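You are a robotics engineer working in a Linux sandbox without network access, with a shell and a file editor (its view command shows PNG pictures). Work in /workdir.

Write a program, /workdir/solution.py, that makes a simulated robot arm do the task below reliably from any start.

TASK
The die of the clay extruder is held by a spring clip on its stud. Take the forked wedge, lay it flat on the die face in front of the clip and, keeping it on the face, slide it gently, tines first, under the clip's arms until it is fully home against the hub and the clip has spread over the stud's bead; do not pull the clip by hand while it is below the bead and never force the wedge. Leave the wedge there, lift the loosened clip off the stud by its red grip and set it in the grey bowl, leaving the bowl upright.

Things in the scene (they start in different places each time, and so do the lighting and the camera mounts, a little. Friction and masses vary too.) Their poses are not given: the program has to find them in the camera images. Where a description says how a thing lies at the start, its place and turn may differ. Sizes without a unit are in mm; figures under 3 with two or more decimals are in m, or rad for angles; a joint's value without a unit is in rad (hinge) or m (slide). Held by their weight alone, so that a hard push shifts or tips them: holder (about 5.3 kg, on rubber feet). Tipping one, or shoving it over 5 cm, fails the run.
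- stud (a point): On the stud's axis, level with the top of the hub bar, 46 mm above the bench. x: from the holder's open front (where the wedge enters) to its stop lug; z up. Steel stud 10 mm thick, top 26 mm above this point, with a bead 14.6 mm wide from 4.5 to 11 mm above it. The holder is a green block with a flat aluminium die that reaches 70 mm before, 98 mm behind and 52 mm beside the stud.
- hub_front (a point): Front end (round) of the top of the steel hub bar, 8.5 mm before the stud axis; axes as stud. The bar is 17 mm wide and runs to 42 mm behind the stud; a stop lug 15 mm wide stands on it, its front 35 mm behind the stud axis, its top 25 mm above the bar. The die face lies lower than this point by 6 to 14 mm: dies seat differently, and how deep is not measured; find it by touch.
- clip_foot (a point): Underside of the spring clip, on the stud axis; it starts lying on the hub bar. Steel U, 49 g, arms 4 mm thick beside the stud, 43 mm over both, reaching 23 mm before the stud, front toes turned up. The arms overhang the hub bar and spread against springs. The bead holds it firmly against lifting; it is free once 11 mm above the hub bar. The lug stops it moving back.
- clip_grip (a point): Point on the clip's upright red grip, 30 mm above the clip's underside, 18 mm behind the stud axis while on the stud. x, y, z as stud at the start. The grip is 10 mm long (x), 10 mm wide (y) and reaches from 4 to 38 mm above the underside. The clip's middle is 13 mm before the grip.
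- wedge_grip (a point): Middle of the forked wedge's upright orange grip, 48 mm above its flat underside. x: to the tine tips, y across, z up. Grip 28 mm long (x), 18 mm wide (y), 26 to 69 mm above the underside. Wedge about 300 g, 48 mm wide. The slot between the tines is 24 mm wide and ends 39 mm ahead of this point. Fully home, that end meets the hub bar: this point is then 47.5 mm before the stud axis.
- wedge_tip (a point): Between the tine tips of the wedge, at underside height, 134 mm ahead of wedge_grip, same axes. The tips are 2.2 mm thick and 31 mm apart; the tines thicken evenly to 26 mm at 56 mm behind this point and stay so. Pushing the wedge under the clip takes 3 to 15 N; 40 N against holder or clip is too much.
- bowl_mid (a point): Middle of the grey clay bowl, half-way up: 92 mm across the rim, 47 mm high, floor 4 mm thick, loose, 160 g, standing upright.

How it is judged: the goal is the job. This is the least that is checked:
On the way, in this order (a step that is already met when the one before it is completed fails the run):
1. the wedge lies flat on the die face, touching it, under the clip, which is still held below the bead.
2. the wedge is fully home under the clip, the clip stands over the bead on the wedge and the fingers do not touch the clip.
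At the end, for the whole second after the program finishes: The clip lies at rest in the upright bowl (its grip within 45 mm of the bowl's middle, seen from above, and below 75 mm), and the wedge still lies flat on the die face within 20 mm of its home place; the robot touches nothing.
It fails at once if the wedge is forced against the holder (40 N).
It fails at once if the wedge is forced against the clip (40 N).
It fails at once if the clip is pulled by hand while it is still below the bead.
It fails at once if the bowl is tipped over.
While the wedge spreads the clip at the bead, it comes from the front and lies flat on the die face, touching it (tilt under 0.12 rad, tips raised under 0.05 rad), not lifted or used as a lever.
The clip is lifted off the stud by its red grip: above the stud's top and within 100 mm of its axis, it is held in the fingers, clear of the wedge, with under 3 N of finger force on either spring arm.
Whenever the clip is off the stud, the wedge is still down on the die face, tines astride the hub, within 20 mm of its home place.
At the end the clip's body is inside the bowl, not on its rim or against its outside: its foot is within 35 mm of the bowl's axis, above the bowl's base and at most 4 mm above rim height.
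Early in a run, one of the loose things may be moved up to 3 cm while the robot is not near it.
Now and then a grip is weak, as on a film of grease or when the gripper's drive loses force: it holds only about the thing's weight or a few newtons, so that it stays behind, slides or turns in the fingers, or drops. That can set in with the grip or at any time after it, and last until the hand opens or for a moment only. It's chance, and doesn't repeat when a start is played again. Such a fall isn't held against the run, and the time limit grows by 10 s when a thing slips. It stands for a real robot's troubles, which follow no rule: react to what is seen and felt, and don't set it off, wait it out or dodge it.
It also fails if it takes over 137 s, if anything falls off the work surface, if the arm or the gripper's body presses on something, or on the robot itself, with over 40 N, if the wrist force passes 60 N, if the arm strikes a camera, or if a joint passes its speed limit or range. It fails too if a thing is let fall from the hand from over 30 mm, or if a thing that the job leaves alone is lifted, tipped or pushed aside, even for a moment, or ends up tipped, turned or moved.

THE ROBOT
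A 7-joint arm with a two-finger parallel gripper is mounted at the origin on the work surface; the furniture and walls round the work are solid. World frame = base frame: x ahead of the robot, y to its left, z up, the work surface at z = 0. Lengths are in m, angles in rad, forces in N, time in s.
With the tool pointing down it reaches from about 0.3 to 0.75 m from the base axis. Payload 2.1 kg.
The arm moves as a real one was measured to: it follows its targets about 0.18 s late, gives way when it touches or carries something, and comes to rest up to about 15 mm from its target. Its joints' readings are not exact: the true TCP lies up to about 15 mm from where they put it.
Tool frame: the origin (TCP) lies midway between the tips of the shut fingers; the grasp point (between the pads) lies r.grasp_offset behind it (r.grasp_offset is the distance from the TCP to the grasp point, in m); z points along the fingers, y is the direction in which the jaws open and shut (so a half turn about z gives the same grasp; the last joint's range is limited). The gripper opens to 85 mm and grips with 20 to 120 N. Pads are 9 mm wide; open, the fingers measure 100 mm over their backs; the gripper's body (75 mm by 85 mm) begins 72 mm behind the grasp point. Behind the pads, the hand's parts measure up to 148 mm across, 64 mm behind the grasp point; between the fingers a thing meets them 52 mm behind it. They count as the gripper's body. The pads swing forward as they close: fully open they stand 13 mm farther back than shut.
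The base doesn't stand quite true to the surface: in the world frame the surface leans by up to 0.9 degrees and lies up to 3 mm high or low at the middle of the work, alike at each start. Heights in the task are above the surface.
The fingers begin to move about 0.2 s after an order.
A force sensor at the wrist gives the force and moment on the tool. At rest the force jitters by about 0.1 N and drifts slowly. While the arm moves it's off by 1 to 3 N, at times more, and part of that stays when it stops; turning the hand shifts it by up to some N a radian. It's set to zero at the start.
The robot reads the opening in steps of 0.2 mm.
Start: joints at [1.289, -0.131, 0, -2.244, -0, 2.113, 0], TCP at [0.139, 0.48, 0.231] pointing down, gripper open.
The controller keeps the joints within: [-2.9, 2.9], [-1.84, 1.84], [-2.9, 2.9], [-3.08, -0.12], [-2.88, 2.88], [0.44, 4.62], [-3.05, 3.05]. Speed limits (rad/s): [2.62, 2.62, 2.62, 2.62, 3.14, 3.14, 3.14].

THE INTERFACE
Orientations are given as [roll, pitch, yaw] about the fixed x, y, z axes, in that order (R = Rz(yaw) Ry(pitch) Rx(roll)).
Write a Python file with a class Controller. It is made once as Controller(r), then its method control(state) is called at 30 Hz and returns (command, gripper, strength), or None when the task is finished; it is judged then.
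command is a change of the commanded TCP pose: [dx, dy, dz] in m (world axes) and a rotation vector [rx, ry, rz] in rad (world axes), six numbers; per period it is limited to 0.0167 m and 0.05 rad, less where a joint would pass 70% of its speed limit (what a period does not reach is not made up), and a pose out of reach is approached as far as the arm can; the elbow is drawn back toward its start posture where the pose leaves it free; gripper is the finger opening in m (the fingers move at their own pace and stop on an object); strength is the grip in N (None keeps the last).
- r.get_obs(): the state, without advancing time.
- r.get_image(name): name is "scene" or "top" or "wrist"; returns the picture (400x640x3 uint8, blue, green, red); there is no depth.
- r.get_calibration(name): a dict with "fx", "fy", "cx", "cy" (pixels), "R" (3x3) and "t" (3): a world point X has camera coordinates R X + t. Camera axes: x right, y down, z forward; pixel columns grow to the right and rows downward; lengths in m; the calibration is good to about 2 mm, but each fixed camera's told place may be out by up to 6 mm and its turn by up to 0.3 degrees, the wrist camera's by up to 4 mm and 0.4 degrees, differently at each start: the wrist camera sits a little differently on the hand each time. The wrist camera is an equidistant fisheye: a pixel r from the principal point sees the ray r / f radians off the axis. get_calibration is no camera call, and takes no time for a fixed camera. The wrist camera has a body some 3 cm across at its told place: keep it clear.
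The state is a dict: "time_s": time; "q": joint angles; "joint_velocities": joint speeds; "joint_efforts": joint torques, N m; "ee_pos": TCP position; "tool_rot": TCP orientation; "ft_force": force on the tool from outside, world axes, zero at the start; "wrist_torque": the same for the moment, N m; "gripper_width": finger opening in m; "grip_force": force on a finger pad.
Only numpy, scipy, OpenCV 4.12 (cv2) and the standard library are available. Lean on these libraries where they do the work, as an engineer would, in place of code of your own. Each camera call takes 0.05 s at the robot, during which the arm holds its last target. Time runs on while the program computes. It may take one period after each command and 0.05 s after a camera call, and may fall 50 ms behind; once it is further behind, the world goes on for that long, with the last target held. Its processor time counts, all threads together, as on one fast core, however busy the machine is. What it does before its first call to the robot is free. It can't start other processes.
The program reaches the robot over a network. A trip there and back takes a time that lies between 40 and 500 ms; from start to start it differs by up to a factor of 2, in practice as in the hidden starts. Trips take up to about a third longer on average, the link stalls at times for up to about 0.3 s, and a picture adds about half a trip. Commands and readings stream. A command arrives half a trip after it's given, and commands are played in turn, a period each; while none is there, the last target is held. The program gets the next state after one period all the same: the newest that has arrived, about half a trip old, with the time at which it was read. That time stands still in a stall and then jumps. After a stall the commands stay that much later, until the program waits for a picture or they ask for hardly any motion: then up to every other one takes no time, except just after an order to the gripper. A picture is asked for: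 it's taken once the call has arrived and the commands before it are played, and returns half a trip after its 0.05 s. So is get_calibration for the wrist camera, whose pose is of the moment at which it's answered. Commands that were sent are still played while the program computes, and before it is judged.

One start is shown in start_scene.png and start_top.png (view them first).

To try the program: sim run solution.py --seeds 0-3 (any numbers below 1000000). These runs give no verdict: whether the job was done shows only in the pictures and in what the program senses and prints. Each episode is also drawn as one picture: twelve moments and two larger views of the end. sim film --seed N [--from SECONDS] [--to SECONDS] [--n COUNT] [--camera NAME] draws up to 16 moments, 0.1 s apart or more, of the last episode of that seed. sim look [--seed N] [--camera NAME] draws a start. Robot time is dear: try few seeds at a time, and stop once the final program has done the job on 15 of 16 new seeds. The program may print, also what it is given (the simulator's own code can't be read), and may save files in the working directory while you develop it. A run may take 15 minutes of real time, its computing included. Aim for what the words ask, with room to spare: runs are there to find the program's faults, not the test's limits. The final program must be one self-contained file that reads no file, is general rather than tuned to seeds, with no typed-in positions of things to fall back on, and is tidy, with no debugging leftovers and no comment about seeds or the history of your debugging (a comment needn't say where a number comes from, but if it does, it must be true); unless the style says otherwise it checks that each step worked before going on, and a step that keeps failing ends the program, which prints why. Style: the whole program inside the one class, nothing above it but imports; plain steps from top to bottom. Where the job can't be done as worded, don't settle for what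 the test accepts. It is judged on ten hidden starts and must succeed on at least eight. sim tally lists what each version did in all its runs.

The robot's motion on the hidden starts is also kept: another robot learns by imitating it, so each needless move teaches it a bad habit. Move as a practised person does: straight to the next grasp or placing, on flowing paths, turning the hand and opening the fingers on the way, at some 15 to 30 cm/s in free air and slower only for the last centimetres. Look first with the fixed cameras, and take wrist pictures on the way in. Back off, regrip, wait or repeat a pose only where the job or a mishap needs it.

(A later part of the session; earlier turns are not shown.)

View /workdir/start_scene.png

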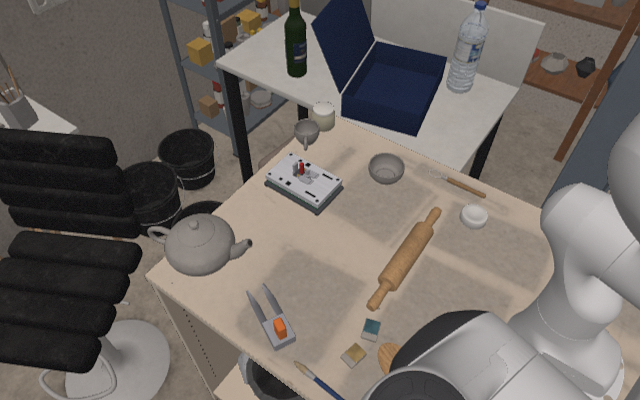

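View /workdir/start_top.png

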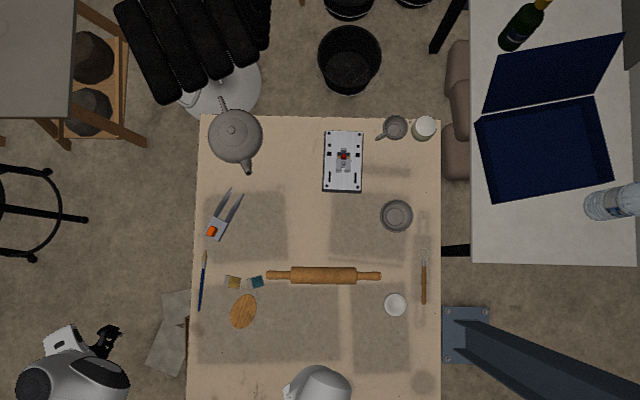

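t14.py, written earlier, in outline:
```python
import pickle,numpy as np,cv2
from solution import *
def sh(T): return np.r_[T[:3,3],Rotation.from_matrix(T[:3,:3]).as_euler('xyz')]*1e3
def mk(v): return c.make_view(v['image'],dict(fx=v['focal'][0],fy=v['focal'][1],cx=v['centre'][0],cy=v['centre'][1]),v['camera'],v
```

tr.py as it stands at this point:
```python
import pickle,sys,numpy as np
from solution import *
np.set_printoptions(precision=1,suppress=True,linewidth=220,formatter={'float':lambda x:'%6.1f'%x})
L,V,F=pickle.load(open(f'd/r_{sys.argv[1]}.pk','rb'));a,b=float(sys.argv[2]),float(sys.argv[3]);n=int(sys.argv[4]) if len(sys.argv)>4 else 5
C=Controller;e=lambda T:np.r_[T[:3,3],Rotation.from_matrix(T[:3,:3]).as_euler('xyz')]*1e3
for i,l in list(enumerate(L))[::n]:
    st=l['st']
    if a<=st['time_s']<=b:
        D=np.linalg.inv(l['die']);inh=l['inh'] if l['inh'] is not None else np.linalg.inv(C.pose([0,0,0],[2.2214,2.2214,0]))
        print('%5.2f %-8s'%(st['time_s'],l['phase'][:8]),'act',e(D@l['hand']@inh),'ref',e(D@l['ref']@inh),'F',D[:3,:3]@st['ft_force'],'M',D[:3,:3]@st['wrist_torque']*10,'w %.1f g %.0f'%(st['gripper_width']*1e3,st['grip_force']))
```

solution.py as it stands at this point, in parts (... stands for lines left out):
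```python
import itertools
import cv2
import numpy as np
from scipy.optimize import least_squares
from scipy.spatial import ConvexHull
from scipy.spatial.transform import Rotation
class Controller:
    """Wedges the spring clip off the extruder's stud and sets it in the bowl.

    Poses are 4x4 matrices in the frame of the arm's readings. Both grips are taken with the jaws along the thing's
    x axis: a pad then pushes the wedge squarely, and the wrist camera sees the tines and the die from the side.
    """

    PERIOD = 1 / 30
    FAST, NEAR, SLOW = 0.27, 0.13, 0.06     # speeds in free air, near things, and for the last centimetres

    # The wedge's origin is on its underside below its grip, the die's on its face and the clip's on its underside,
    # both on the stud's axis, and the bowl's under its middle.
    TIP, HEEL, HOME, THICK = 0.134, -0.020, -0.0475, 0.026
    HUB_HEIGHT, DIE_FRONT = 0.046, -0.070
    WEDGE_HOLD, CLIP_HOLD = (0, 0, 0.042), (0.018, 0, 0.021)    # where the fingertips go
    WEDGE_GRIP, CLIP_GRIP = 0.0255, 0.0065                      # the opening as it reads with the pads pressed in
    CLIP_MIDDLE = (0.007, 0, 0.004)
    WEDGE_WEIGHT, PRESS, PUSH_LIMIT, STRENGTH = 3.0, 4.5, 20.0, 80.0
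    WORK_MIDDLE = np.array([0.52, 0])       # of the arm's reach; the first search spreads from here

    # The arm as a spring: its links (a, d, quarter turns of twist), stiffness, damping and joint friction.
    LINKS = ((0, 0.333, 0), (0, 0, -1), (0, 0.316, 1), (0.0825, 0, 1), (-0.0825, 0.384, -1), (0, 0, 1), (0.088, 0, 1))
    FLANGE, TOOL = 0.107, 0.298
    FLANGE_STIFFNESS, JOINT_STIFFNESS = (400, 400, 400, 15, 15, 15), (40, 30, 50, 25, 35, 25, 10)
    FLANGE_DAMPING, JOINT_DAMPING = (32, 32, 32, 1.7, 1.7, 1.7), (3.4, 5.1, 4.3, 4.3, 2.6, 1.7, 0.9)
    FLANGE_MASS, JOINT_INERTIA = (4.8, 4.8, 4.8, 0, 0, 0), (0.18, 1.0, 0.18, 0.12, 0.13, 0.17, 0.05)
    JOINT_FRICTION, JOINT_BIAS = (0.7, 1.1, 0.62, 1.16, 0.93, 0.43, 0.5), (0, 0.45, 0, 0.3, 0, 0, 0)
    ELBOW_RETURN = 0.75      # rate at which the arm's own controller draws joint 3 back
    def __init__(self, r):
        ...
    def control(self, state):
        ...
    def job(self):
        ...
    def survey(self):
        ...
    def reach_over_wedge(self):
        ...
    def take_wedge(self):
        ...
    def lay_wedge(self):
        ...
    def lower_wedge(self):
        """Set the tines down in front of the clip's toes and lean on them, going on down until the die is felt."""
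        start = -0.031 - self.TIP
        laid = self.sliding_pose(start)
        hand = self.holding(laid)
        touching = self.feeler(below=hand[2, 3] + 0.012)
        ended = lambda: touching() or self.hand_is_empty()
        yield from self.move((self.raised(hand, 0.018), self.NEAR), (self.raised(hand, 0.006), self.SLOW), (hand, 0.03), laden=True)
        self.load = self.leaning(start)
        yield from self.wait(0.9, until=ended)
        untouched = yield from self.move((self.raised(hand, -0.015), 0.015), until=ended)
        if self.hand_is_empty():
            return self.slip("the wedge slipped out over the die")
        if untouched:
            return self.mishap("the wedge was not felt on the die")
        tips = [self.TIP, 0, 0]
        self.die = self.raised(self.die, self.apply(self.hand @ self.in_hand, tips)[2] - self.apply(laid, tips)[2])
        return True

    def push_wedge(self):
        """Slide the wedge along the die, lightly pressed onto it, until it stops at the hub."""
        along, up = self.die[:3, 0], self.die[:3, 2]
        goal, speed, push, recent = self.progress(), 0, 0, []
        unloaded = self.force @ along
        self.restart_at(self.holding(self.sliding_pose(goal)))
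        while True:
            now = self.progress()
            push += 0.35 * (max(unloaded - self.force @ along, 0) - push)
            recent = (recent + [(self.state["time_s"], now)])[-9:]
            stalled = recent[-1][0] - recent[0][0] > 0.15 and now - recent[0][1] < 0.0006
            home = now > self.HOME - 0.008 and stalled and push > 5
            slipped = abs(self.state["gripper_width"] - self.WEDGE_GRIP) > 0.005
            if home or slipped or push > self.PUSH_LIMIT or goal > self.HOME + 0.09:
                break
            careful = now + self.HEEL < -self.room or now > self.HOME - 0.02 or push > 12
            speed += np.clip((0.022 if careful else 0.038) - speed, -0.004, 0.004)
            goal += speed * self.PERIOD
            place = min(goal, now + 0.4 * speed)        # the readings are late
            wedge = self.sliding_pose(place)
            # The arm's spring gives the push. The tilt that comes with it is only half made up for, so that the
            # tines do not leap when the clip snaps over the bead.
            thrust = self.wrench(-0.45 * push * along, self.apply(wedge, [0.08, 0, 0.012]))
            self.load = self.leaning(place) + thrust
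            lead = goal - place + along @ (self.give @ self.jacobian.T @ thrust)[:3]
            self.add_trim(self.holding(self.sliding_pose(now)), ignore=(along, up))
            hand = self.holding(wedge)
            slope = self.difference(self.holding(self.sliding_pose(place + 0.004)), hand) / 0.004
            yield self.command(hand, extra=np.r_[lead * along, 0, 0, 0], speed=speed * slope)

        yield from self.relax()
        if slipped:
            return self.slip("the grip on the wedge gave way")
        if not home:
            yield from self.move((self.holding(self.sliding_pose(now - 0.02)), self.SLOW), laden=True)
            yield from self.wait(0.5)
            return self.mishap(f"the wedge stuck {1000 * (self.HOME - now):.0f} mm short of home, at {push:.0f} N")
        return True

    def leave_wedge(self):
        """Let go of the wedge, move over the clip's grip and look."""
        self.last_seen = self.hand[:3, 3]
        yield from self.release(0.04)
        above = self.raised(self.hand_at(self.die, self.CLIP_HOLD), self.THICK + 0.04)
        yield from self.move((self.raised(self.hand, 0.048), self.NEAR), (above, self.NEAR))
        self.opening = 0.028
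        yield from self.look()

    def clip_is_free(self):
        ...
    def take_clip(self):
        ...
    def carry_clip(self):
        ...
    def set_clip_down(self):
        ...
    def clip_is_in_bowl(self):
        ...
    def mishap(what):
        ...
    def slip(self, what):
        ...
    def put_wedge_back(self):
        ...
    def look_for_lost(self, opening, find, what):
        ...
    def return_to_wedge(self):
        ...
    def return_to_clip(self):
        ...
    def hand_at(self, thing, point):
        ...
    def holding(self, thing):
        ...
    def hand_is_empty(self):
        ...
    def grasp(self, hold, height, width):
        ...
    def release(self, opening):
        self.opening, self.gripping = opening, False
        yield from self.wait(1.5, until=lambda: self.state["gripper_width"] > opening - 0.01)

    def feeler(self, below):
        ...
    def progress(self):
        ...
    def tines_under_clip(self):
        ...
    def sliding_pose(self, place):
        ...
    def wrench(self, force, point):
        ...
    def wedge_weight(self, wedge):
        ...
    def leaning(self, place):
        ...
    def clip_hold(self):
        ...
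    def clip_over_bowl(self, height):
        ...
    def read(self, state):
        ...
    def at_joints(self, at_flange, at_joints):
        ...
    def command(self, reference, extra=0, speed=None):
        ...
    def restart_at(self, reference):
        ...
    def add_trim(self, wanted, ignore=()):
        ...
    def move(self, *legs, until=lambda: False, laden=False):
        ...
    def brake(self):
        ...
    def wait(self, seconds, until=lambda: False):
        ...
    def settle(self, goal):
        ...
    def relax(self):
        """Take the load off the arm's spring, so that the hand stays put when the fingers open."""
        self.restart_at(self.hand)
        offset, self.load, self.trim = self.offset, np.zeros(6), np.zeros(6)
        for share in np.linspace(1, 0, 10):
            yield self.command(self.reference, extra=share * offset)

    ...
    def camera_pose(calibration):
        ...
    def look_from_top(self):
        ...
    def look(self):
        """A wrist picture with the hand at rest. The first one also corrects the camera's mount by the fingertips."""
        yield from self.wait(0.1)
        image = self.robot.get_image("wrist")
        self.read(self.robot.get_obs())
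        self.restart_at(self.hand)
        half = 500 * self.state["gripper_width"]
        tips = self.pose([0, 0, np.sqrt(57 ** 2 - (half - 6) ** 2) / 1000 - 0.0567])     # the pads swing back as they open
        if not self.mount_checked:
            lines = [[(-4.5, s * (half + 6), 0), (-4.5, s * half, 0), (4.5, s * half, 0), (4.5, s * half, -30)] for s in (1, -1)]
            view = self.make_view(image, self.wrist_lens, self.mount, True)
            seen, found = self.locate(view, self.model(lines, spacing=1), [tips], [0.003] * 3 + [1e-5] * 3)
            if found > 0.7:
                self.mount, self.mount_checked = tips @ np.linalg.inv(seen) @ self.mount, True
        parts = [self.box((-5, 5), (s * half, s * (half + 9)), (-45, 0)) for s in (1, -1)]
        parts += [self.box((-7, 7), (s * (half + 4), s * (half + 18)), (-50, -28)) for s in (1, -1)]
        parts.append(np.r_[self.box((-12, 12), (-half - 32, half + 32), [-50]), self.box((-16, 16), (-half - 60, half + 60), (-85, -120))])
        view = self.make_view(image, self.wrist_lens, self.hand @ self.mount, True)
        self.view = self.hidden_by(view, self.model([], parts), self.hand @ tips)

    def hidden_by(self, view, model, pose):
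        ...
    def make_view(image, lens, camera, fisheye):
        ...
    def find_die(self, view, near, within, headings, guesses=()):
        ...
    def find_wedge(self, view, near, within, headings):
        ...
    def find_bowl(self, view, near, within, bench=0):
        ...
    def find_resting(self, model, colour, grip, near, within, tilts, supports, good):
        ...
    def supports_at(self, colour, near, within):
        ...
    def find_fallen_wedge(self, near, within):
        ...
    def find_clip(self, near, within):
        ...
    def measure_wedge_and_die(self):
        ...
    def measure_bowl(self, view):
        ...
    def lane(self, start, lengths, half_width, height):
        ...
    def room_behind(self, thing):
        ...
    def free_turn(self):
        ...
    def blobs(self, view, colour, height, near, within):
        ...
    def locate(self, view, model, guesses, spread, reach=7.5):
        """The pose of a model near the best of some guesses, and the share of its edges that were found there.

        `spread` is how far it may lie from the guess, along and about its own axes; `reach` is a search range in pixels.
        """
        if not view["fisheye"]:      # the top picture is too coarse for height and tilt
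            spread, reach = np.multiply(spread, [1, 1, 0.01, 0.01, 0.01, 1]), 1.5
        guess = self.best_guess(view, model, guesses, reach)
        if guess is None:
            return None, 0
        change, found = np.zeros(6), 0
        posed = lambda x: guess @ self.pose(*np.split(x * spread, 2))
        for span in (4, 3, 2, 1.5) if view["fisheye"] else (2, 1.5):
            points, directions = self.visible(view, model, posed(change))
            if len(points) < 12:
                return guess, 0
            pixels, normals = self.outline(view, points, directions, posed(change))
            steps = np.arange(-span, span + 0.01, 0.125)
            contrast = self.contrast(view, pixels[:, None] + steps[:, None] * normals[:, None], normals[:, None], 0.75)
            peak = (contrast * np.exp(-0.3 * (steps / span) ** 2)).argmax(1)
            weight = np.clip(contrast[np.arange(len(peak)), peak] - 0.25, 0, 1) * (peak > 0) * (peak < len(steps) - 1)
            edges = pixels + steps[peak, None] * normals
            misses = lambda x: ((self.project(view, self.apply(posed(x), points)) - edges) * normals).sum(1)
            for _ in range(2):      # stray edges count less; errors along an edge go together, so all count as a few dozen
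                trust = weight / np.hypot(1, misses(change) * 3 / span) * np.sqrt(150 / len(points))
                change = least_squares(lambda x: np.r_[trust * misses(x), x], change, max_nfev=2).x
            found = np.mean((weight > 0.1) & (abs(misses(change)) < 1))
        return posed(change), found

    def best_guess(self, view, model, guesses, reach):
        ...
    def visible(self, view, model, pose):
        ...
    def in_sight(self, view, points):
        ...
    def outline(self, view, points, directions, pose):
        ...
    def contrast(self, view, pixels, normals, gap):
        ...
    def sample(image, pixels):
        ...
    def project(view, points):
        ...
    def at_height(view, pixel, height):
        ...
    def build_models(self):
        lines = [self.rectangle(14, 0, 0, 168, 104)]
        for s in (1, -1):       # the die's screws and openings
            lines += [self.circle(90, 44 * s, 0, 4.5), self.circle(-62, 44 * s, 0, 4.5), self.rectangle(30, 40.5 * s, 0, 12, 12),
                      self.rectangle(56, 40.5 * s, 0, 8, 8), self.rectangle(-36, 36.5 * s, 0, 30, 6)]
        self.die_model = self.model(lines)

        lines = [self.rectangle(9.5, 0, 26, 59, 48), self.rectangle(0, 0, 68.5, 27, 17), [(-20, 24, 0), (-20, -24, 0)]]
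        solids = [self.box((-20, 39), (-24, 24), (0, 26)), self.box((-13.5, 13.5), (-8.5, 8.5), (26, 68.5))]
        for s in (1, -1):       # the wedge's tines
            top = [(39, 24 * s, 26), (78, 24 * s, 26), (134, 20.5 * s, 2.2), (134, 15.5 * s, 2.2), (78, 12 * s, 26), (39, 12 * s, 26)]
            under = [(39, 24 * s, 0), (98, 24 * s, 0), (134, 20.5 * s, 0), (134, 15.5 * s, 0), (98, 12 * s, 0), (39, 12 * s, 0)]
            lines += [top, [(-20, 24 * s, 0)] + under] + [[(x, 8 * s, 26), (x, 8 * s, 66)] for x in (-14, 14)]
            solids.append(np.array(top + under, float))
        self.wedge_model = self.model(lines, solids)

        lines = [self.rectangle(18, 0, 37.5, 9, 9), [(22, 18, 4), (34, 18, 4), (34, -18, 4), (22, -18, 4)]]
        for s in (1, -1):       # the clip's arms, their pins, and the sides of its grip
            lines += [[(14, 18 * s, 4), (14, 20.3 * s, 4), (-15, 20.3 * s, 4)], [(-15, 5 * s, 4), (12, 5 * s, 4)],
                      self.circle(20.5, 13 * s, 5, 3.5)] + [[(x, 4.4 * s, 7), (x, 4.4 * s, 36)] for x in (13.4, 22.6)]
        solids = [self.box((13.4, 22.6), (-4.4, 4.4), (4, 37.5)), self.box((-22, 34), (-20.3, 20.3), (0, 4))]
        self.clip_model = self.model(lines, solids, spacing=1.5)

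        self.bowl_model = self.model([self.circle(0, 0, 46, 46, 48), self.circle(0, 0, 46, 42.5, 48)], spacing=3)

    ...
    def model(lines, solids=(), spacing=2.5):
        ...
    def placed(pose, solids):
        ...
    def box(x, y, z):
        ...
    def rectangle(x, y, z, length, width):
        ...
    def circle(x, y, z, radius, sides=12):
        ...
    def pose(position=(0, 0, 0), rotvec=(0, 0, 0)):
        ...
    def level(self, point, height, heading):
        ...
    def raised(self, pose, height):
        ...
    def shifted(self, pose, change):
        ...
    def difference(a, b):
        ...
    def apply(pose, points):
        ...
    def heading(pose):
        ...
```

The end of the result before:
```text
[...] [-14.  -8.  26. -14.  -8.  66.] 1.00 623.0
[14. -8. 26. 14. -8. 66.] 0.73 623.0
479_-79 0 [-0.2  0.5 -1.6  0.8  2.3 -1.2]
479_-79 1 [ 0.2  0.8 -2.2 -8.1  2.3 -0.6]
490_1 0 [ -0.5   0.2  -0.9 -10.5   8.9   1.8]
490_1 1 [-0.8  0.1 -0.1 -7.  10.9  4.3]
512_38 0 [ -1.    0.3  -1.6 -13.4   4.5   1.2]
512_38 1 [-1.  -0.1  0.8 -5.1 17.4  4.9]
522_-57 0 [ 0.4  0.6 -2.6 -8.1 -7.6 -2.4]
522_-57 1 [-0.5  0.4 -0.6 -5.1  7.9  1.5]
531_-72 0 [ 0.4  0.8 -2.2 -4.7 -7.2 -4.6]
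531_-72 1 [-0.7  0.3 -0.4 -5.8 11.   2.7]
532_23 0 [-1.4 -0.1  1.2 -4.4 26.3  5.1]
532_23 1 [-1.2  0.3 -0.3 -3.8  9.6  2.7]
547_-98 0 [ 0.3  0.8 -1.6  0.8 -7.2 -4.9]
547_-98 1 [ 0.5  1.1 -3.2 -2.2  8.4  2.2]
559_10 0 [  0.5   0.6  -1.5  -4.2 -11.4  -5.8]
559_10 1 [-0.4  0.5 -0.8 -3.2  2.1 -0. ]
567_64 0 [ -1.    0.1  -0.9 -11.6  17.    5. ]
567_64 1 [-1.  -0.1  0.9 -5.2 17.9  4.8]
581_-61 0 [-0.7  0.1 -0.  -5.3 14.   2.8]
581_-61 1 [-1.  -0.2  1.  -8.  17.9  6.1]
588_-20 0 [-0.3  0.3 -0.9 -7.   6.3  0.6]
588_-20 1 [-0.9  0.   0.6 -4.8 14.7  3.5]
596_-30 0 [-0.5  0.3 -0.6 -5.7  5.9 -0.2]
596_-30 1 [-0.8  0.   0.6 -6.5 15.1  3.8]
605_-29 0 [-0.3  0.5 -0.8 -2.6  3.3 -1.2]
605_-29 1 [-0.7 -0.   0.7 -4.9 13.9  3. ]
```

```bash
cd /workdir; python3 - <<'E'
s=open('solution.py').read()
a=s.index("        lines = [self.rectangle(9.5, 0, 26, 59, 48)");b=s.index("            solids.append(np.array(top + under")
s=s[:a]+'''        lines = [self.rectangle(9.8, 0, 25.5, 58, 48), self.rectangle(0, 0, 67, 27.6, 17), [(-19.2, 24, 0), (-19.2, -24, 0)]]
        solids = [self.box((-19.2, 38.8), (-24, 24), (0, 25.5)), self.box((-13.8, 13.8), (-8.5, 8.5), (25.5, 67))]
        for s in (1, -1):       # the wedge's tines, and the sides of its grip
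            top = [(39, 24 * s, 25.5), (79.5, 24 * s, 25.5), (136, 22 * s, 1), (136, 15.4 * s, 1), (79.5, 12 * s, 25.5), (39, 12 * s, 25.5)]
            under = [(39, 24 * s, 0), (98, 24 * s, 0), (136, 22 * s, 0), (136, 15.4 * s, 0), (98, 12 * s, 0), (39, 12 * s, 0)]
            lines += [top, [(-19.2, 24 * s, 0)] + under] + [[(x, 7 * s, 26), (x, 7 * s, 66)] for x in (-13.8, 13.8)]
'''+s[b:]
s=s.replace("for span in (4, 3, 2, 1.5) if","for span in self.SP if").replace("    PERIOD = 1 / 30\n","    PERIOD = 1 / 30\n    SP=(4, 3, 2, 1.5)\n")
open('solution.py','w').write(s)
E
cat > t20.py <<'E'
from t14 import *
import glob,time
for f in sorted(glob.glob('d/r_*.pk')):
    if f[4:-3] in('515_74','604_80'):continue
    L,V,F=pickle.load(open(f,'rb'));W=[x for x in F if x[1]=='wedge' and x[0]>0];Dd=[x for x in F if x[1]=='die'];v=V[Dd[1][0]];print(f)
    for SP in((4,3,2,1.5),(6,5,4,3,3,2,1.5)):
        c.SP=SP;t=time.time();w=c.find_wedge(mk(V[W[0][0]]),F[1][2][:3,3],.08,c.heading(F[1][2])+np.arange(-.6,.6,.03))
        c.view=mk(v);c.hand=v['hand'];c.die=Dd[0][2];c.depth=None;c.in_hand=np.linalg.inv(c.hand_at(np.eye(4),c.WEDGE_HOLD));o=c.locate;fo=[]
        c.locate=lambda *a,**k:(lambda r:(fo.append(round(float(r[1]),2)),r)[1])(o(*a,**k));c.measure_wedge_and_die();c.locate=o
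        print('   ',sh(w)[2:5],c.difference(c.holding(np.eye(4)),c.hand_at(np.eye(4),c.WEDGE_HOLD))*1e3,c.difference(c.die,Dd[-1][2])*1e3,'%.1f'%(c.depth*1e3),fo,'%.2f'%(time.time()-t))
E
python3 t20.py
```

```text
d/r_479_-79.pk
    [  7.9  10.1 -11. ] [ 0.1  3.5  4.3 -1.2 -5.3 -3.3] [ 3.3 -0.8  4.3  4.7 -0.2  2.1] 10.8 [0.76, 0.9, 0.78] 0.15
    [  7.8   9.9 -11.1] [ 0.1  3.5  4.3 -1.6 -5.4 -3.2] [ 1.9 -0.7  5.  -2.6 -7.   0.3] 11.5 [0.76, 0.96, 0.8] 0.20
d/r_490_1.pk
    [  4.1 -12.2   3.8] [-0.2 -1.3 -1.6  8.5 -4.8 -5.2] [ 1.   1.3  4.8 -4.3 -2.4  1.2] 12.8 [0.78, 0.96, 0.83] 0.14
    [  4.1 -12.3   3.9] [-0.2 -1.3 -1.6  8.4 -4.8 -5.1] [ 0.9  1.3  4.9 -4.3 -2.2  1.3] 12.8 [0.76, 0.96, 0.83] 0.20
d/r_512_38.pk
    [  2.9 -13.8   4.9] [ 0.2 -1.7 -1.6  8.6 -7.5 -6.3] [ 1.4  1.4  3.8  4.6 -4.9  0.8] 11.8 [0.78, 0.98, 0.75] 0.14
    [  2.9 -13.9   4.8] [ 0.2 -1.7 -1.6  8.8 -7.3 -6.5] [ 1.4  1.4  3.8  4.5 -4.8  0.8] 11.8 [0.78, 0.97, 0.74] 0.21
d/r_522_-57.pk
    [ 5.3 -4.7 -8.7] [-0.1 -0.2  1.   5.7 -1.6 -5.8] [0.4 0.2 4.4 0.4 3.4 1.6] 9.7 [0.79, 0.97, 0.74] 0.14
    [ 5.3 -5.1 -8.6] [-0.1 -0.2  1.   5.7 -1.3 -5.7] [0.2 0.2 4.4 1.1 1.4 1.4] 9.8 [0.78, 0.96, 0.73] 0.20
d/r_531_-72.pk
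    [  3.4   6.2 -12.3] [-0.1  1.   1.   0.9 -1.9 -5.5] [ 0.7  1.3  3.8  0.1 -0.6  2.4] 8.0 [0.77, 0.93, 0.78] 0.15
    [  3.5   6.2 -12.4] [-0.1  1.1  1.   0.6 -2.  -5.4] [ 0.5  1.3  3.8 -1.  -2.5  2.3] 8.1 [0.77, 0.91, 0.79] 0.20
d/r_532_23.pk
    [  2.  -10.2   2.4] [ 0.8 -0.7 -3.   2.5 -2.7 -7. ] [ 0.7  2.   6.7 -4.2 -2.3  1.8] 12.3 [0.79, 0.97, 0.78] 0.14
    [  2.1 -10.2   2.6] [ 0.8 -0.7 -3.1  2.2 -2.5 -6.9] [ 0.8  2.   6.7 -3.2 -3.1  1.9] 12.4 [0.78, 0.97, 0.77] 0.19
d/r_547_-98.pk
    [  6.3  14.2 -12. ] [  0.2   2.1   8.1 -41.  -14.    1.3] [ 2.5 -0.6 -2.9 -2.3  2.3 -0.1] 12.9 [0.81, 0.97, 0.74] 0.15
    [  6.3  14.2 -11.7] [ -0.2   2.1   8.3 -42.1 -15.7   0.6] [ 2.3 -0.6 -2.8 -2.9  1.2 -0.5] 13.0 [0.8, 0.96, 0.74] 0.20
d/r_559_10.pk
    [ 2.9  2.1 -6.4] [-0.2 -1.4 -1.2  6.7  0.6 -2.2] [ 1.3  1.5  3.4  0.9 -5.   1. ] 7.8 [0.86, 0.96, 0.79] 0.14
    [ 2.8  2.2 -6.7] [-0.2 -1.4 -1.2  6.7  1.  -2.1] [ 1.2  1.4  3.5  0.9 -5.   1. ] 7.8 [0.86, 0.96, 0.8] 0.20
d/r_567_64.pk
    [  4.7 -15.2   8.5] [ 0.  -0.1 -1.3  8.9 -8.7 -6.6] [ 5.1  0.8  3.2  7.9 12.6  5. ] 7.7 [0.76, 0.85, 0.75] 0.14
    [  4.8 -15.2   8.5] [ 0.  -0.1 -1.3  9.  -8.6 -6.6] [ 2.1  1.2  4.5 -4.6 -9.3 -1.1] 8.9 [0.78, 0.97, 0.75] 0.20
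d/r_581_-61.pk
    [ 4.3 -6.   8.6] [-0.   3.3 -3.4 14.2 -4.6 -7.8] [ 0.6 -0.1  3.2 26.  13.2  1.9] 14.0 [0.78, 0.79, 0.71] 0.13
    [ 4.3 -5.8  8.7] [-0.   3.3 -3.4 14.6 -4.8 -8. ] [ 0.3 -0.2  4.6 -0.   1.8  0.7] 13.3 [0.78, 0.95, 0.72] 0.19
d/r_588_-20.pk
    [ 4.6 -7.2  0.3] [-0.2 -0.5 -0.7  4.  -6.2 -5.7] [1.3 1.8 4.2 2.  2.6 2.3] 8.8 [0.79, 0.97, 0.81] 0.14
    [ 4.6 -7.1  0.5] [-0.2 -0.5 -0.6  3.9 -6.3 -5.7] [ 0.7  1.8  4.6  0.3 -0.5  1.8] 9.1 [0.79, 0.95, 0.83] 0.20
d/r_596_-30.pk
    [ 4.6 -4.6 -8.4] [ 0.1  0.4 -1.4  3.  -5.3 -3.1] [ 1.6  0.2  2.5 -3.   6.3  2.1] 6.4 [0.78, 0.97, 0.79] 0.14
    [ 4.6 -4.6 -8.5] [ 0.1  0.4 -1.4  3.  -5.3 -3. ] [ 1.5  0.2  2.7 -3.3  6.   2.1] 6.5 [0.78, 0.97, 0.79] 0.20
d/r_605_-29.pk
    [ 2.9  3.5 -7.3] [-0.  -0.9 -1.2  1.1 -4.1 -6.1] [ 7.9  4.   3.1 10.2 23.7 18.9] 9.8 [0.77, 0.74, 0.68] 0.15
    [ 3.   3.6 -7.1] [-0.  -0.9 -1.2  1.2 -3.7 -6.2] [  2.7   5.1   4.4  -8.7 -11.    8.8] 13.2 [0.77, 0.96, 0.74] 0.19
```

```bash
cd /workdir; grep -A22 "^seed 103: " out_100-107.txt; python3 tr.py 547_-98 3 11.5 5 | cut -c1-200; grep fingers out_*.txt
```

```text
seed 103: ran (26.62 s, 0.53 s of it while the program computed)
  peaks (forces smoothed over 0.04 s; joint_speed as a share of its limit): {'wrist_N': 14.25, 'joint_speed': 0.3}
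  printed:
        die [546.5 -97.9  36.    0.    0.  220.8] 0.95
        wedge [ 373.4  216.7    0.     0.     0.  -320. ] 0.96
        bowl [ 408.6 -207.6    0.    -0.    -0.    -0. ] 0.82
    [0.0] reach_over_wedge
        fingers [ 0.  -2.2 -4.5  0.   0.  -0. ] 1.00
        wedge [ 385.1  209.5    6.1   16.6  -13.8 -315.4] 0.77
    [3.3] take_wedge
    [5.5] lay_wedge
        wedge [ 360.4 -130.9   67.7   54.2    4.8  209. ] 0.72
        die [ 555.3 -116.9   34.5  -25.7   -5.   209.2] 0.97
        clip [ 555.2 -116.7   47.4  -25.7   -5.2  203.5] 0.74
    [9.8] push_wedge
    [14.1] leave_wedge
        die [ 552.8 -116.4   37.4  -23.9   -7.8  209.3] 0.98
        wedge [-47.4  -0.6  -0.    0.1  -0.1   0.4] 0.76
        clip [ 0.9  0.1 26.2  2.5  2.3  2. ] 0.78
    [16.8] take_clip
    [18.6] carry_clip
        bowl [ 432.1 -214.6   -1.2    0.     0.    -0. ] 0.73
    [21.2] set_clip_down
 3.40 take_wed act [-103.9  344.7   74.6    6.8   -3.4 -545.2] ref [-104.2  345.1   74.3    6.6   -3.1 -544.8] F [  -0.2   -0.2   -0.0] M [  -0.2    0.2   -0.0] w 54.9 g 0
 3.54 take_wed act [-103.8  344.4   74.5    6.4   -3.4 -545.2] ref [-101.9  343.1   70.5    8.5   -5.1 -543.2] F [  -0.1   -0.1   -0.1] M [  -0.4    0.2   -0.1] w 54.9 g 0
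 3.73 take_wed act [-103.9  344.4   74.4    6.2   -3.4 -545.1] ref [ -95.4  337.7   58.6   13.7  -10.6 -538.7] F [  -0.0   -0.2    0.1] M [  -0.2    0.2   -0.1] w 54.9 g 0
 3.89 take_wed act [-103.5  344.2   73.7    6.1   -4.3 -546.4] ref [ -91.9  334.9   46.4   16.5  -13.6 -536.4] F [  -0.2   -0.0    0.3] M [  -0.0    0.2   -0.0] w 54.9 g 0
 4.06 take_wed act [ -98.9  341.0   66.4    9.9   -8.9 -546.0] ref [ -91.5  334.8   36.2   16.6  -13.7 -536.2] F [  -0.4    0.7   -0.0] M [   0.1    0.4    0.0] w 54.9 g 0
 4.23 take_wed act [ -93.2  335.6   51.4   13.5  -11.7 -543.3] ref [ -91.3  334.9   26.2   16.6  -13.7 -536.2] F [   0.1   -0.4    0.1] M [  -0.5   -0.1    0.0] w 54.9 g 0
 4.39 take_wed act [ -92.3  334.9   40.9   14.5  -11.4 -541.6] ref [ -91.1  334.9   17.0   16.6  -13.7 -536.2] F [   0.2   -0.3   -0.0] M [  -0.4    0.2   -0.0] w 54.9 g 0
 4.55 take_wed act [ -92.1  335.6   32.7   15.4  -11.7 -540.7] ref [ -91.0  335.0   12.5   16.6  -13.7 -536.2] F [  -0.0    0.1    0.0] M [  -0.1    0.3    0.0] w 54.9 g 0
 4.72 take_wed act [ -91.7  335.5   22.8   16.0  -12.4 -540.7] ref [ -91.0  335.0   12.1   16.6  -13.7 -536.2] F [  -0.1   -0.4   -0.2] M [  -0.2    0.4   -0.1] w 54.9 g 0
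 4.89 take_wed act [ -91.6  335.4   14.4   15.9  -12.5 -540.8] ref [ -91.0  335.0   12.1   16.6  -13.7 -536.2] F [  -0.1   -0.2   -0.6] M [  -0.4    0.4   -0.0] w 54.9 g 0
 5.06 take_wed act [ -91.3  335.4   11.8   16.1  -13.0 -540.7] ref [ -91.0  335.0   12.1   16.6  -13.7 -536.2] F [   0.0   -0.1   -0.2] M [  -0.3    0.2   -0.0] w 54.9 g 0
 5.22 take_wed act [ -91.3  335.2   11.8   16.3  -12.8 -541.5] ref [ -91.0  335.0   12.1   16.6  -13.7 -536.2] F [   0.1    0.0   -0.1] M [  -0.2    0.2   -0.1] w 54.9 g 0
 5.37 take_wed act [ -91.3  335.1   11.8   16.4  -12.5 -541.9] ref [ -91.0  335.0   12.1   16.6  -13.7 -536.2] F [   0.1   -0.1   -0.2] M [  -0.4    0.1    0.0] w 45.4 g 0
 5.57 lay_wedg act [ -90.2  335.5  -29.5   17.5  -14.2 -536.5] ref [ -90.4  334.9  -29.8   16.1  -14.7 -531.6] F [   0.3   -0.1   -2.7] M [  -0.9   -0.7    0.3] w 25.0 g 80
 5.61 lay_wedg act [ -90.3  335.5  -29.6   17.4  -14.1 -536.5] ref [ -90.4  335.0  -24.8   16.2  -14.5 -532.5] F [   0.4    0.0   -2.3] M [  -1.5   -1.5    0.1] w 25.0 g 80
 5.89 lay_wedg act [ -90.3  335.5  -29.6   17.6  -13.7 -536.6] ref [ -90.5  335.3   -4.4   13.8  -11.9 -534.9] F [   0.3    0.0   -1.6] M [  -1.6   -1.9    0.1] w 25.0 g 80
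 6.04 lay_wedg act [ -90.3  335.5  -29.6   17.7  -13.6 -536.5] ref [ -92.2  329.6   26.6    5.3   -4.5 -526.7] F [   0.2   -0.1   -1.4] M [  -1.5   -1.7    0.3] w 25.0 g 80
 6.22 lay_wedg act [ -90.1  335.5  -29.2   18.1  -14.1 -536.1] ref [ -99.7  302.7   41.2    0.3   -0.3 -483.8] F [   0.2   -0.0   -4.0] M [   0.2    0.6   -0.0] w 25.0 g 80
 6.40 lay_wedg act [ -91.2  336.6  -20.9   18.9  -10.4 -536.6] ref [-110.7  263.0   42.1    0.1   -0.1 -420.4] F [   0.0   -0.4   -5.7] M [  -0.2    1.1    0.1] w 25.0 g 80
 6.57 lay_wedg act [ -90.6  338.9    7.0   19.4   -3.2 -536.1] ref [-122.0  222.5   42.1    0.1   -0.1 -355.7] F [   0.5    0.6   -4.7] M [   0.6    0.2    0.0] w 25.0 g 78
 6.73 lay_wedg act [ -92.8  326.3   37.8   10.6   -0.8 -522.2] ref [-133.3  182.1   42.1    0.1   -0.1 -291.0] F [   0.5    1.4   -1.4] M [   2.5    0.1    0.0] w 24.4 g 85
 6.89 lay_wedg act [-100.0  289.1   45.2   -0.7   -1.6 -474.0] ref [-144.5  141.6   42.1    0.1   -0.1 -226.4] F [   0.7    0.6   -3.4] M [   1.0   -0.5    0.0] w 24.4 g 85
 7.07 lay_wedg act [-113.0  241.5   42.9   -4.5    2.7 -409.8] ref [-155.8  101.2   42.1    0.1   -0.1 -161.7] F [  -0.0    0.4   -3.8] M [  -0.5    0.4    0.0] w 24.4 g 85
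 7.23 lay_wedg act [-124.7  200.7   43.3   -1.7    0.4 -344.8] ref [-167.1   60.7   42.1    0.0   -0.1  -97.0] F [   0.1   -0.1   -3.5] M [  -0.1    0.5   -0.0] w 24.4 g 85
 7.39 lay_wedg act [-136.0  162.5   43.5    1.0   -3.4 -283.0] ref [-177.6   22.8   42.1    0.0   -0.0  -36.5] F [   0.7    0.0   -4.5] M [  -0.4    0.7    0.1] w 24.4 g 85
 7.56 lay_wedg act [-147.9  122.8   43.2    3.2   -6.7 -218.1] ref [-183.3    2.6   42.1    0.0   -0.0   -4.1] F [  -0.2   -0.2   -3.0] M [  -0.5    0.9    0.1] w 24.4 g 85
 7.72 lay_wedg act [-160.5   86.0   42.4    2.9   -5.8 -156.2] ref [-184.0    0.0   42.1   -0.0   -0.0    0.0] F [   0.2   -0.3   -4.2] M [  -0.9    0.6   -0.0] w 24.4 g 85
 8.66 lay_wedg act [-193.6   25.1   33.3   78.6   13.5    0.2] ref [-193.4   25.9   34.8   79.7    9.8    0.1] F [   0.0    0.1   -4.1] M [  -1.2    0.7    0.1] w 24.4 g 85
 8.82 lay_wedg act [-193.8   24.3   33.3   77.9   14.0    0.0] ref [-190.2   22.9   32.9   70.7    9.3    0.1] F [  -0.0    0.4   -3.9] M [  -1.0    0.8    0.2] w 24.4 g 85
 8.99 lay_wedg act [-193.7   24.0   33.4   77.6   13.8   -0.1] ref [-179.5   13.1   26.8   40.9    7.5    0.0] F [   0.0    0.0   -3.7] M [  -1.3    0.6   -0.1] w 24.4 g 85
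 9.16 lay_wedg act [-192.7   24.4   33.4   76.0   13.2   -1.1] ref [-168.6    3.0   18.6   10.3    5.6   -0.0] F [  -0.3    0.4   -3.7] M [  -0.7    1.1    0.1] w 24.4 g 85
 9.33 lay_wedg act [-187.1   19.6   29.5   58.1   10.4    1.7] ref [-165.1   -0.1    9.8    0.3    5.0   -0.0] F [  -0.7    0.8   -3.4] M [   0.2    1.5    0.2] w 24.4 g 85
 9.47 lay_wedg act [-177.4   10.6   23.7   31.7    9.6   -3.0] ref [-165.0   -0.1    3.4    0.0    5.0    0.0] F [  -0.0   -0.2   -4.2] M [  -0.2    0.7    0.1] w 24.4 g 85
 9.65 lay_wedg act [-167.7    3.8   14.8    8.1    9.4    1.2] ref [-165.0   -0.0    0.9    0.0    5.0    0.0] F [   0.7    0.3   -3.8] M [   1.6   -0.2    0.1] w 24.4 g 85
 9.82 lay_wedg act [-163.3    1.9    8.0    0.7    1.8   -0.3] ref [-165.0   -0.0    0.7    0.0    5.0    0.0] F [  -1.1    0.9    2.4] M [   3.4   -1.2    0.6] w 24.4 g 86
 9.99 push_wed act [-160.6    1.4   -0.7   -0.6   -7.9   -3.1] ref [-160.4    0.0    0.7   -0.0    5.0    0.0] F [  -0.9    0.5    1.3] M [   3.1    0.0    0.4] w 24.4 g 86
10.15 push_wed act [-160.4    1.4   -0.9   -0.5   -9.5   -3.5] ref [-155.1    0.0    0.7   -0.0    5.0    0.0] F [  -0.9    0.8    1.1] M [   3.3   -0.1    0.4] w 24.4 g 86
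10.32 push_wed act [-160.5    1.4   -0.9   -1.8   -8.4   -2.8] ref [-148.8    0.0    0.7   -0.0    5.0    0.0] F [  -1.6    0.3    2.6] M [   2.5    0.2    0.3] w 24.4 g 86
10.47 push_wed act [-160.2    1.0   -0.3   -3.4   -2.2   -0.6] ref [-145.0    0.0    0.7   -0.0    5.0    0.0] F [  -1.8    0.5    2.5] M [   2.7    0.2    0.2] w 24.4 g 86
10.66 push_wed act [-156.1    0.7    0.6   -2.8    7.8   -0.3] ref [-140.9    0.0    0.7   -0.0    5.0    0.0] F [  -1.7    0.3    2.0] M [   2.4   -1.5    0.1] w 24.4 g 86
10.80 push_wed act [-150.7    0.4    0.8   -2.8   10.3   -0.4] ref [-135.5    0.0    0.7   -0.0    5.0    0.0] F [  -1.7    0.6    1.7] M [   2.4   -1.8   -0.0] w 24.4 g 86
10.99 push_wed act [-143.9    0.0    1.0   -2.9   12.2   -0.6] ref [-128.7    0.0    0.7   -0.0    5.0    0.0] F [  -1.6    0.2    2.0] M [   2.4   -1.8   -0.1] w 24.4 g 86
11.15 push_wed act [-138.2   -0.0    1.2   -2.1   13.2   -1.5] ref [-123.0    0.0    0.7   -0.0    5.0    0.0] F [  -1.4    0.1    1.7] M [   2.1   -1.9   -0.3] w 24.4 g 86
11.32 push_wed act [-131.3   -0.0    1.1   -1.2   13.2   -2.0] ref [-116.1    0.0    0.7   -0.0    5.0    0.0] F [  -1.1    0.5    1.8] M [   2.2   -2.0   -0.2] w 24.4 g 86
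11.49 push_wed act [-125.4   -0.2    1.0   -0.2   13.6   -2.7] ref [-110.2    0.0    0.7   -0.0    5.0    0.0] F [  -2.4    0.3    2.2] M [   2.3    1.2   -0.2] w 24.4 g 86
        fingers [ 0.8 -0.  -5.2  0.   0.   0. ] 1.00
        fingers [-0.7 -0.7 -7.4 -0.   0.  -0. ] 1.00
        fingers [-3.8  0.1 -2.7 -0.  -0.   0. ] 1.00
        fingers [ 0.  -2.2 -4.5  0.   0.  -0. ] 1.00
        fingers [ 0.   0.5 -5.9 -0.   0.  -0. ] 1.00
        fingers [-3.3 -3.8 -7.1 -0.   0.  -0. ] 1.00
        fingers [-2.  -0.8 -5.6 -0.   0.  -0. ] 1.00
        fingers [-2.5 -1.2 -4.9 -0.   0.  -0. ] 1.00
```

```bash
cd /workdir; python3 - <<'E'
s=open('solution.py').read()
s=s.replace("    SP=(4, 3, 2, 1.5)\n","").replace("for span in self.SP if","for span in (6, 5, 4, 3, 3, 2, 1.5) if")
a=s.index("            for _ in range(2):      # stray");b=s.index("            found = np.mean(")
s=s[:a]+'''            # Stray edges count less. Errors along an edge go together, so more points do not count for more.
            trust = weight / np.hypot(1, misses(change) * 3 / span) * np.sqrt(150 / len(points))
            change = change + least_squares(lambda x: np.r_[trust * misses(change + x), change + x], np.zeros(6), max_nfev=4).x
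'''+s[b:]
s=s.replace('half = 500 * self.state["gripper_width"]\n','half = 500 * self.state["gripper_width"] + 0.45       # in mm; the gap looks a little wider than it reads\n')
s=s.replace("(0, 0, 0.042), (0.018, 0, 0.021)","(0, 0, 0.041), (0.018, 0, 0.0195)")
s=s.replace('''        yield from self.wait(1.5, until=lambda: self.state["gripper_width"] > opening - 0.01)''','''        yield from self.wait(0.33)''')
s=s.replace("np.linspace(1, 0, 10)","np.linspace(1, 0, 7)")
s=s.replace('''        yield from self.move((self.raised(hand, 0.018), self.NEAR), (self.raised(hand, 0.006), self.SLOW), (hand, 0.03), laden=True)
''','''        legs = (self.raised(hand, 0.018), self.NEAR), (self.raised(hand, 0.006), self.SLOW), (self.raised(hand, -0.001), 0.03)
        yield from self.move(*legs, laden=True)
''')
s=s.replace("now > self.HOME - 0.008 and","now > self.HOME - 0.01 and")
s=s.replace("(self.raised(self.hand, 0.048), self.NEAR), (above","(self.raised(self.hand, 0.05), self.NEAR), (above")
open('solution.py','w').write(s)
w=open('wrap.txt').read()
w=w.replace("        s.L.append(dict(","""        if FAULT and s.phase==FAULT[0] and s.fi is None: s.fi=len(s.L)+int(FAULT[1]*30)
        if s.fi is not None and s.fi<=len(s.L)<s.fi+12 and FAULT[2]=='drop': c=(c[0],.05 if 'wedge' in FAULT[0] else .025,c[2])
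        if s.fi==len(s.L) and FAULT[2]=='side': s.die=s.die@s.pose([0,FAULT[3],0])
        s.L.append(dict(""").replace("s.id=None","s.id=None; s.fi=None").replace("Base = Controller","FAULT = None\nBase = Controller")
w=w.replace("            print('   ',name,","            if not(s.phase.startswith('return') and f<.6): print('   ',name,")
open('wrap.txt','w').write(w)
E
sed -i 's/for SP in.*/for SP in(0,):/' t20.py; python3 t20.py | grep -v pk
cat > fault.sh <<'E'
cat solution.py wrap.txt | sed "s/^FAULT = None/FAULT = $2/" > devf_$1.py; sim run devf_$1.py --seeds $1 > outf_$1.txt
E
sh fault.sh 110 "('lay_wedge',0.0,'drop')" & sh fault.sh 111 "('lay_wedge',0.9,'drop')" & sh fault.sh 112 "('push_wedge',0.0,'drop')" & sh fault.sh 113 "('carry_clip',1.0,'drop')" & wait; cat outf_11[0-3].txt | cut -c1-170
```

```text
    [  7.9  10.2 -11.1] [ 0.1  3.6  4.9 -2.2 -8.1 -3.9] [ 2.2 -0.7  4.9 -1.5 -6.   0.6] 11.4 [0.76, 0.97, 0.8] 0.22
    [  4.1 -12.3   3.8] [-0.1 -1.3 -0.9  8.2 -6.3 -5.5] [ 1.1  1.3  4.7 -4.4 -3.1  1.2] 12.8 [0.78, 0.97, 0.84] 0.20
    [  2.8 -14.1   4.8] [ 0.2 -1.6 -0.9  8.2 -9.7 -7. ] [ 1.4  1.4  3.8  4.6 -4.7  0.8] 11.8 [0.78, 0.98, 0.74] 0.20
    [ 5.2 -4.8 -9.9] [-0.1 -0.1  1.9  5.6 -2.  -5.8] [0.3 0.2 4.4 0.6 1.9 1.3] 9.7 [0.79, 0.96, 0.74] 0.20
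    [  3.3   6.  -13.3] [-0.1  1.1  1.7  0.4 -3.9 -6. ] [ 0.5  1.3  3.8 -1.2 -1.7  2.2] 8.1 [0.76, 0.91, 0.79] 0.20
    [  2.  -10.4   2. ] [ 0.8 -0.7 -2.2  2.1 -3.2 -6.9] [ 0.8  2.   6.6 -4.  -2.6  1.9] 12.3 [0.78, 0.97, 0.78] 0.20
    [  6.1  14.3 -12.7] [ -0.2   1.8  10.3 -45.4 -10.3   3.2] [ 2.4 -0.6 -2.8 -2.4  2.  -0.1] 13.0 [0.67, 0.82, 0.96, 0.74] 0.32
    [ 2.7  2.1 -7.2] [-0.3 -1.4 -0.2  7.   1.4 -1.8] [ 1.2  1.4  3.5  0.2 -4.6  0.9] 7.8 [0.86, 0.96, 0.79] 0.20
    [  4.7 -15.6   8.7] [ 0.  -0.1 -0.5  8.6 -9.7 -6.7] [3.5 1.  3.8 1.2 0.8 1.8] 8.4 [0.77, 0.9, 0.76] 0.20
    [ 4.3 -5.8  8.9] [ 0.1  3.4 -2.8 14.6 -7.4 -8.8] [ 0.2 -0.3  4.7  0.6  3.5  0.4] 13.3 [0.79, 0.95, 0.72] 0.19
    [ 4.6 -7.   0.3] [-0.2 -0.4  0.2  3.7 -6.9 -5.8] [0.8 1.8 4.6 0.1 0.5 1.8] 8.9 [0.79, 0.96, 0.83] 0.19
    [ 4.5 -4.6 -8.7] [ 0.1  0.5 -0.5  2.9 -5.9 -3.2] [ 1.5  0.2  2.6 -3.2  5.9  2.1] 6.5 [0.78, 0.97, 0.79] 0.20
    [ 3.   3.5 -7.7] [-0.  -0.9 -0.4  1.2 -4.4 -6.3] [ 5.9  4.6  3.1  8.2  9.8 15.6] 11.7 [0.77, 0.86, 0.73] 0.19
seed 110: ran (36.45 s, 1.07 s of it while the program computed)
  peaks (forces smoothed over 0.04 s; joint_speed as a share of its limit): {'wrist_N': 14.0, 'joint_speed': 0.38}
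  printed:
        die [596.7  29.6  36.   -0.    0.    0.7] 0.92
        wedge [ 391.2  183.2   -0.     0.     0.  -801.6] 0.95
        bowl [ 541.5 -164.7    0.    -0.    -0.     0. ] 0.79
    [0.0] reach_over_wedge
        fingers [ 1.2 -0.6 -5.1 -0.   0.  -0. ] 1.00
        wedge [ 415.5  189.8    7.6    6.   -11.4 -805.8] 0.89
    [4.0] take_wedge
    [6.3] lay_wedge
    Mishap: the wedge slipped out on the way
    [7.7] return_to_wedge
        wedge [ 418.2  181.1   11.2   37.4   80.  -807.3] 0.62
        wedge [ 414.6  181.3   24.9  136.2  174.  -784.5] 0.73
        wedge [ 412.4  182.5    8.1   17.6   17.2 -804.9] 0.77
    [12.2] take_wedge
    [14.7] lay_wedge
        wedge [413.4  33.1  78.3 -16.   -2.9   3.2] 0.85
        die [619.5  29.4  46.1 -13.4 -22.5  -1.1] 0.97
        clip [619.3  29.3  53.9 -13.4 -22.5  -2.4] 0.75
    [18.9] push_wedge
    [23.5] leave_wedge
        die [616.4  26.   42.4 -21.6 -19.7  -5.1] 0.95
        wedge [-48.5   2.7   0.1  -0.   -0.1  -2.1] 0.86
        clip [ 0.8 -0.  26.5  0.4 10.4 -5.1] 0.91
    [26.0] take_clip
    [28.0] carry_clip
        bowl [ 549.3 -191.9    5.3    0.     0.    -0. ] 0.79
    [30.8] set_clip_down
        bowl [ 547.7 -195.2    6.8    0.     0.    -0. ] 0.88
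        clip [ 540.9 -192.3   32.2   47.    70.6    5.2] 0.97
        clip [ 541.  -191.    27.8   48.6   59.7   -6. ] 0.97
    Done: the clip is in the bowl.
    PUSH beadF 12.0 pitch -13..35 |y| 1.8 tipz -2.4..2.9 end -50.6 bowlF 7.4 turn 0.01
    inhand [-1.  -4.1  1.4 14.4  1.7 -9.8]
    log 597_30 room 0.25 depth 0.007814677967630586 t 34.0917
seed 110 drawn, picture: /workdir/pics/film_22_110.png
1 run
seed 111: ran (36.94 s, 0.89 s of it while the program computed)
  peaks (forces smoothed over 0.04 s; joint_speed as a share of its limit): {'wrist_N': 11.42, 'joint_speed': 0.28}
  printed:
        die [592.3  54.   36.    0.    0.  105.6] 0.92
        wedge [ 444.9 -185.3    0.    -0.     0.  -561.7] 0.94
        bowl [396.7 264.2   0.    0.   -0.   -0. ] 0.83
    [0.0] reach_over_wedge
        fingers [ 0.4 -1.4 -2.4 -0.   0.  -0. ] 1.00
        wedge [ 452.7 -188.     8.6   -4.9   -7.9 -548.8] 0.86
    [4.9] take_wedge
    [7.2] lay_wedge
    Mishap: the wedge slipped out on the way
    [9.9] return_to_wedge
        wedge [ 425.   -76.2   13.5  -20.1   -5.1 -399.6] 0.88
        wedge [ 423.3  -78.2    9.5   -7.8   -6.2 -396.3] 0.87
    [13.3] take_wedge
    [15.5] lay_wedge
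        wedge [405.7  38.1  80.3  -3.2  -8.8 105.8] 0.78
        die [603.7  57.9  45.4 -22.9 -16.1  96.6] 0.95
        clip [603.5  58.   57.2 -22.9 -16.1  96.4] 0.79
    [19.6] push_wedge
    [24.0] leave_wedge
        die [603.3  56.4  39.1 -17.2 -14.2  93.2] 0.97
        wedge [-48.4   1.2   0.   -0.   -0.2  -1.8] 0.81
        clip [ 0.7  0.3 26.5  0.7 -0.2 11.6] 0.83
    [26.5] take_clip
    [28.4] carry_clip
        bowl [431.5 263.    8.    0.    0.   -0. ] 0.80
    [31.4] set_clip_down
        bowl [433.5 261.    6.7   0.    0.   -0. ] 0.84
        clip [419.3 260.5  23.3 -51.   91.1  52.5] 0.73
        clip [418.2 264.8   7.9 -72.1  74.8  34.6] 0.59
        clip [418.8 258.3  30.9  11.3 498.8 187.1] 0.89
        clip [418.1 260.8  22.    8.1 494.4 181.8] 0.87
    Done: the clip is in the bowl.
    PUSH beadF 10.7 pitch -4..26 |y| 1.5 tipz -2.1..0.1 end -48.2 bowlF 2.9 turn 0.01
    inhand [-0.5 -1.4  1.9 -6.5  2.1 -6.4]
    log 592_54 room 0.25 depth 0.011722314825880889 t 34.625
seed 111 drawn, picture: /workdir/pics/film_23_111.png
1 run
seed 112: ran (51.91 s, 1.42 s of it while the program computed)
  peaks (forces smoothed over 0.04 s; joint_speed as a share of its limit): {'wrist_N': 16.41, 'joint_speed': 0.61}
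  printed:
        die [ 551.   -30.9   36.    -0.     0.  -290.7] 0.92
        wedge [ 456.2 -220.3   -0.    -0.     0.   458.9] 0.90
        bowl [423.7  95.7   0.    0.   -0.    0. ] 0.97
    [0.0] reach_over_wedge
        fingers [-1.6 -3.  -3.6 -0.   0.  -0. ] 1.00
        wedge [ 457.3 -237.7    7.4   -9.1    9.7  484.3] 0.80
    [5.0] take_wedge
    [7.4] lay_wedge
        wedge [ 374.1   23.9   79.1  -12.     5.1 -288.3] 0.79
        die [ 563.2  -44.5   41.6  -14.4   -7.6 -289.9] 0.54
        clip [ 563.   -43.2   47.7  -14.6   -7.2 -260.4] 0.61
    [11.5] push_wedge
    Mishap: the grip on the wedge gave way
    [12.4] return_to_wedge
        wedge [ 412.2    0.9   13.2   -1.2 -388.8 -296.3] 0.82
        wedge [ 412.    10.1   14.6   22.7 -400.6 -305.6] 0.81
    [16.5] take_wedge
       settle 2.18 s [ -0.9   1.2  -3.4  -3.4 -25.8   2.7]
    [21.1] lay_wedge
        wedge [ 381.9    4.    77.7    1.6   32.5 -294.7] 0.78
        die [ 560.4  -41.    48.1  -11.   -14.3 -286.4] 0.96
    [24.4] push_wedge
    [28.6] leave_wedge
        die [ 553.4  -45.3   44.8  -12.1  -17.8 -292.5] 0.95
        wedge [-51.    1.2  -0.   -0.   -0.    1.2] 0.82
    Mishap: the wedge is not seen to be home
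    [31.3] return_to_wedge
        wedge [ 505.9  -29.7   46.8   -5.5  -10.  -290.6] 0.73
    [33.4] take_wedge
    [35.8] lay_wedge
        wedge [ 509.3  -28.7   55.2  -10.2   46.2 -299.2] 0.64
        wedge [ 509.2  -28.3   52.8  -21.7   30.9 -300.1] 0.63
        die [ 554.   -44.1   46.4   -8.1   -9.2 -287.9] 1.00
    [37.2] push_wedge
    [39.1] leave_wedge
        die [ 553.5  -45.3   44.7  -12.2  -16.6 -292.1] 0.97
        wedge [-48.4  -2.4  -0.1   0.   -0.1  12.7] 0.81
        clip [  0.1  -0.1  26.3  -0.2   2.6 -49.1] 0.78
    [41.7] take_clip
    [43.8] carry_clip
        bowl [456.5  90.4  -0.4  -0.    0.   -0. ] 0.80
    [46.5] set_clip_down
        bowl [456.1  86.5   0.7  -0.    0.   -0. ] 0.71
        clip [ 447.9   89.9   28.2  -70.1  134.  -271.7] 0.98
        clip [ 447.8   91.9   21.   -70.3  123.  -270.5] 0.96
    Done: the clip is in the bowl.
    PUSH beadF 14.6 pitch -8..60 |y| 2.4 tipz -1.7..1.8 end -46.6 bowlF 7.4 turn 0.00
    inhand [ -0.5  -2.1   8.8 -12.3  35.9  -4.2]
    log 551_-31 room 0.21200000000000016 depth 0.006126692648793314 t 49.65
seed 112 drawn, picture: /workdir/pics/film_24_112.png
1 run
seed 113: ran (39.93 s, 0.69 s of it while the program computed)
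  peaks (forces smoothed over 0.04 s; joint_speed as a share of its limit): {'wrist_N': 16.25, 'joint_speed': 0.23}
  printed:
        die [513.5  92.3  36.   -0.    0.   64.6] 0.95
        wedge [ 420.   297.6   -0.     0.     0.  -128.2] 0.91
        bowl [ 457.  -229.7    0.    -0.    -0.     0. ] 0.79
    [0.0] reach_over_wedge
        fingers [-4.4 -1.  -3.5 -0.   0.   0. ] 1.00
        wedge [ 423.7  295.1    5.3    6.6   -5.4 -119.3] 0.84
    [3.6] take_wedge
    [6.0] lay_wedge
        wedge [331.2  78.9  77.8   4.9   2.2  57.9] 0.78
        die [518.3  85.4  44.1 -16.7 -16.1  60.7] 0.94
        clip [518.2  85.2  53.7 -16.7 -16.2  58.3] 0.79
    [10.6] push_wedge
    [15.5] leave_wedge
        die [517.3  84.6  40.9 -14.5  -9.6  60.9] 0.95
        wedge [-48.6   0.4  -0.    0.1  -0.1  -3.3] 0.81
        clip [ 0.7 -0.2 26.5  3.3  2.6 19.4] 0.92
    [18.0] take_clip
    [20.0] carry_clip
    Mishap: the clip slipped out on the way
    [22.2] return_to_clip
        clip [499.8 -34.1   0.4 -72.2  -7.  295.9] 0.91
        clip [501.1 -29.1   4.1 -31.8   5.4 336.5] 0.93
    [28.5] take_clip
    [30.9] carry_clip
        bowl [ 477.9 -227.6    1.7    0.     0.    -0. ] 0.77
    [34.3] set_clip_down
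        bowl [ 475.7 -228.6    0.8   -0.    -0.     0. ] 0.63
        clip [ 469.1 -227.3   31.9   -2.4   23.2   46.3] 0.93
        clip [ 468.9 -224.9   22.4   -2.1   -1.4   55.7] 0.80
    Done: the clip is in the bowl.
    PUSH beadF 14.9 pitch -11..71 |y| 1.3 tipz -0.9..2.8 end -48.5 bowlF 14.0 turn 0.00
    inhand [-0.3 -0.3  0.5 -2.9 -5.  -6.1]
    log 514_92 room 0.17400000000000013 depth 0.009643558775619308 t 37.475
seed 113 drawn, picture: /workdir/pics/film_21_113.png
1 run
```

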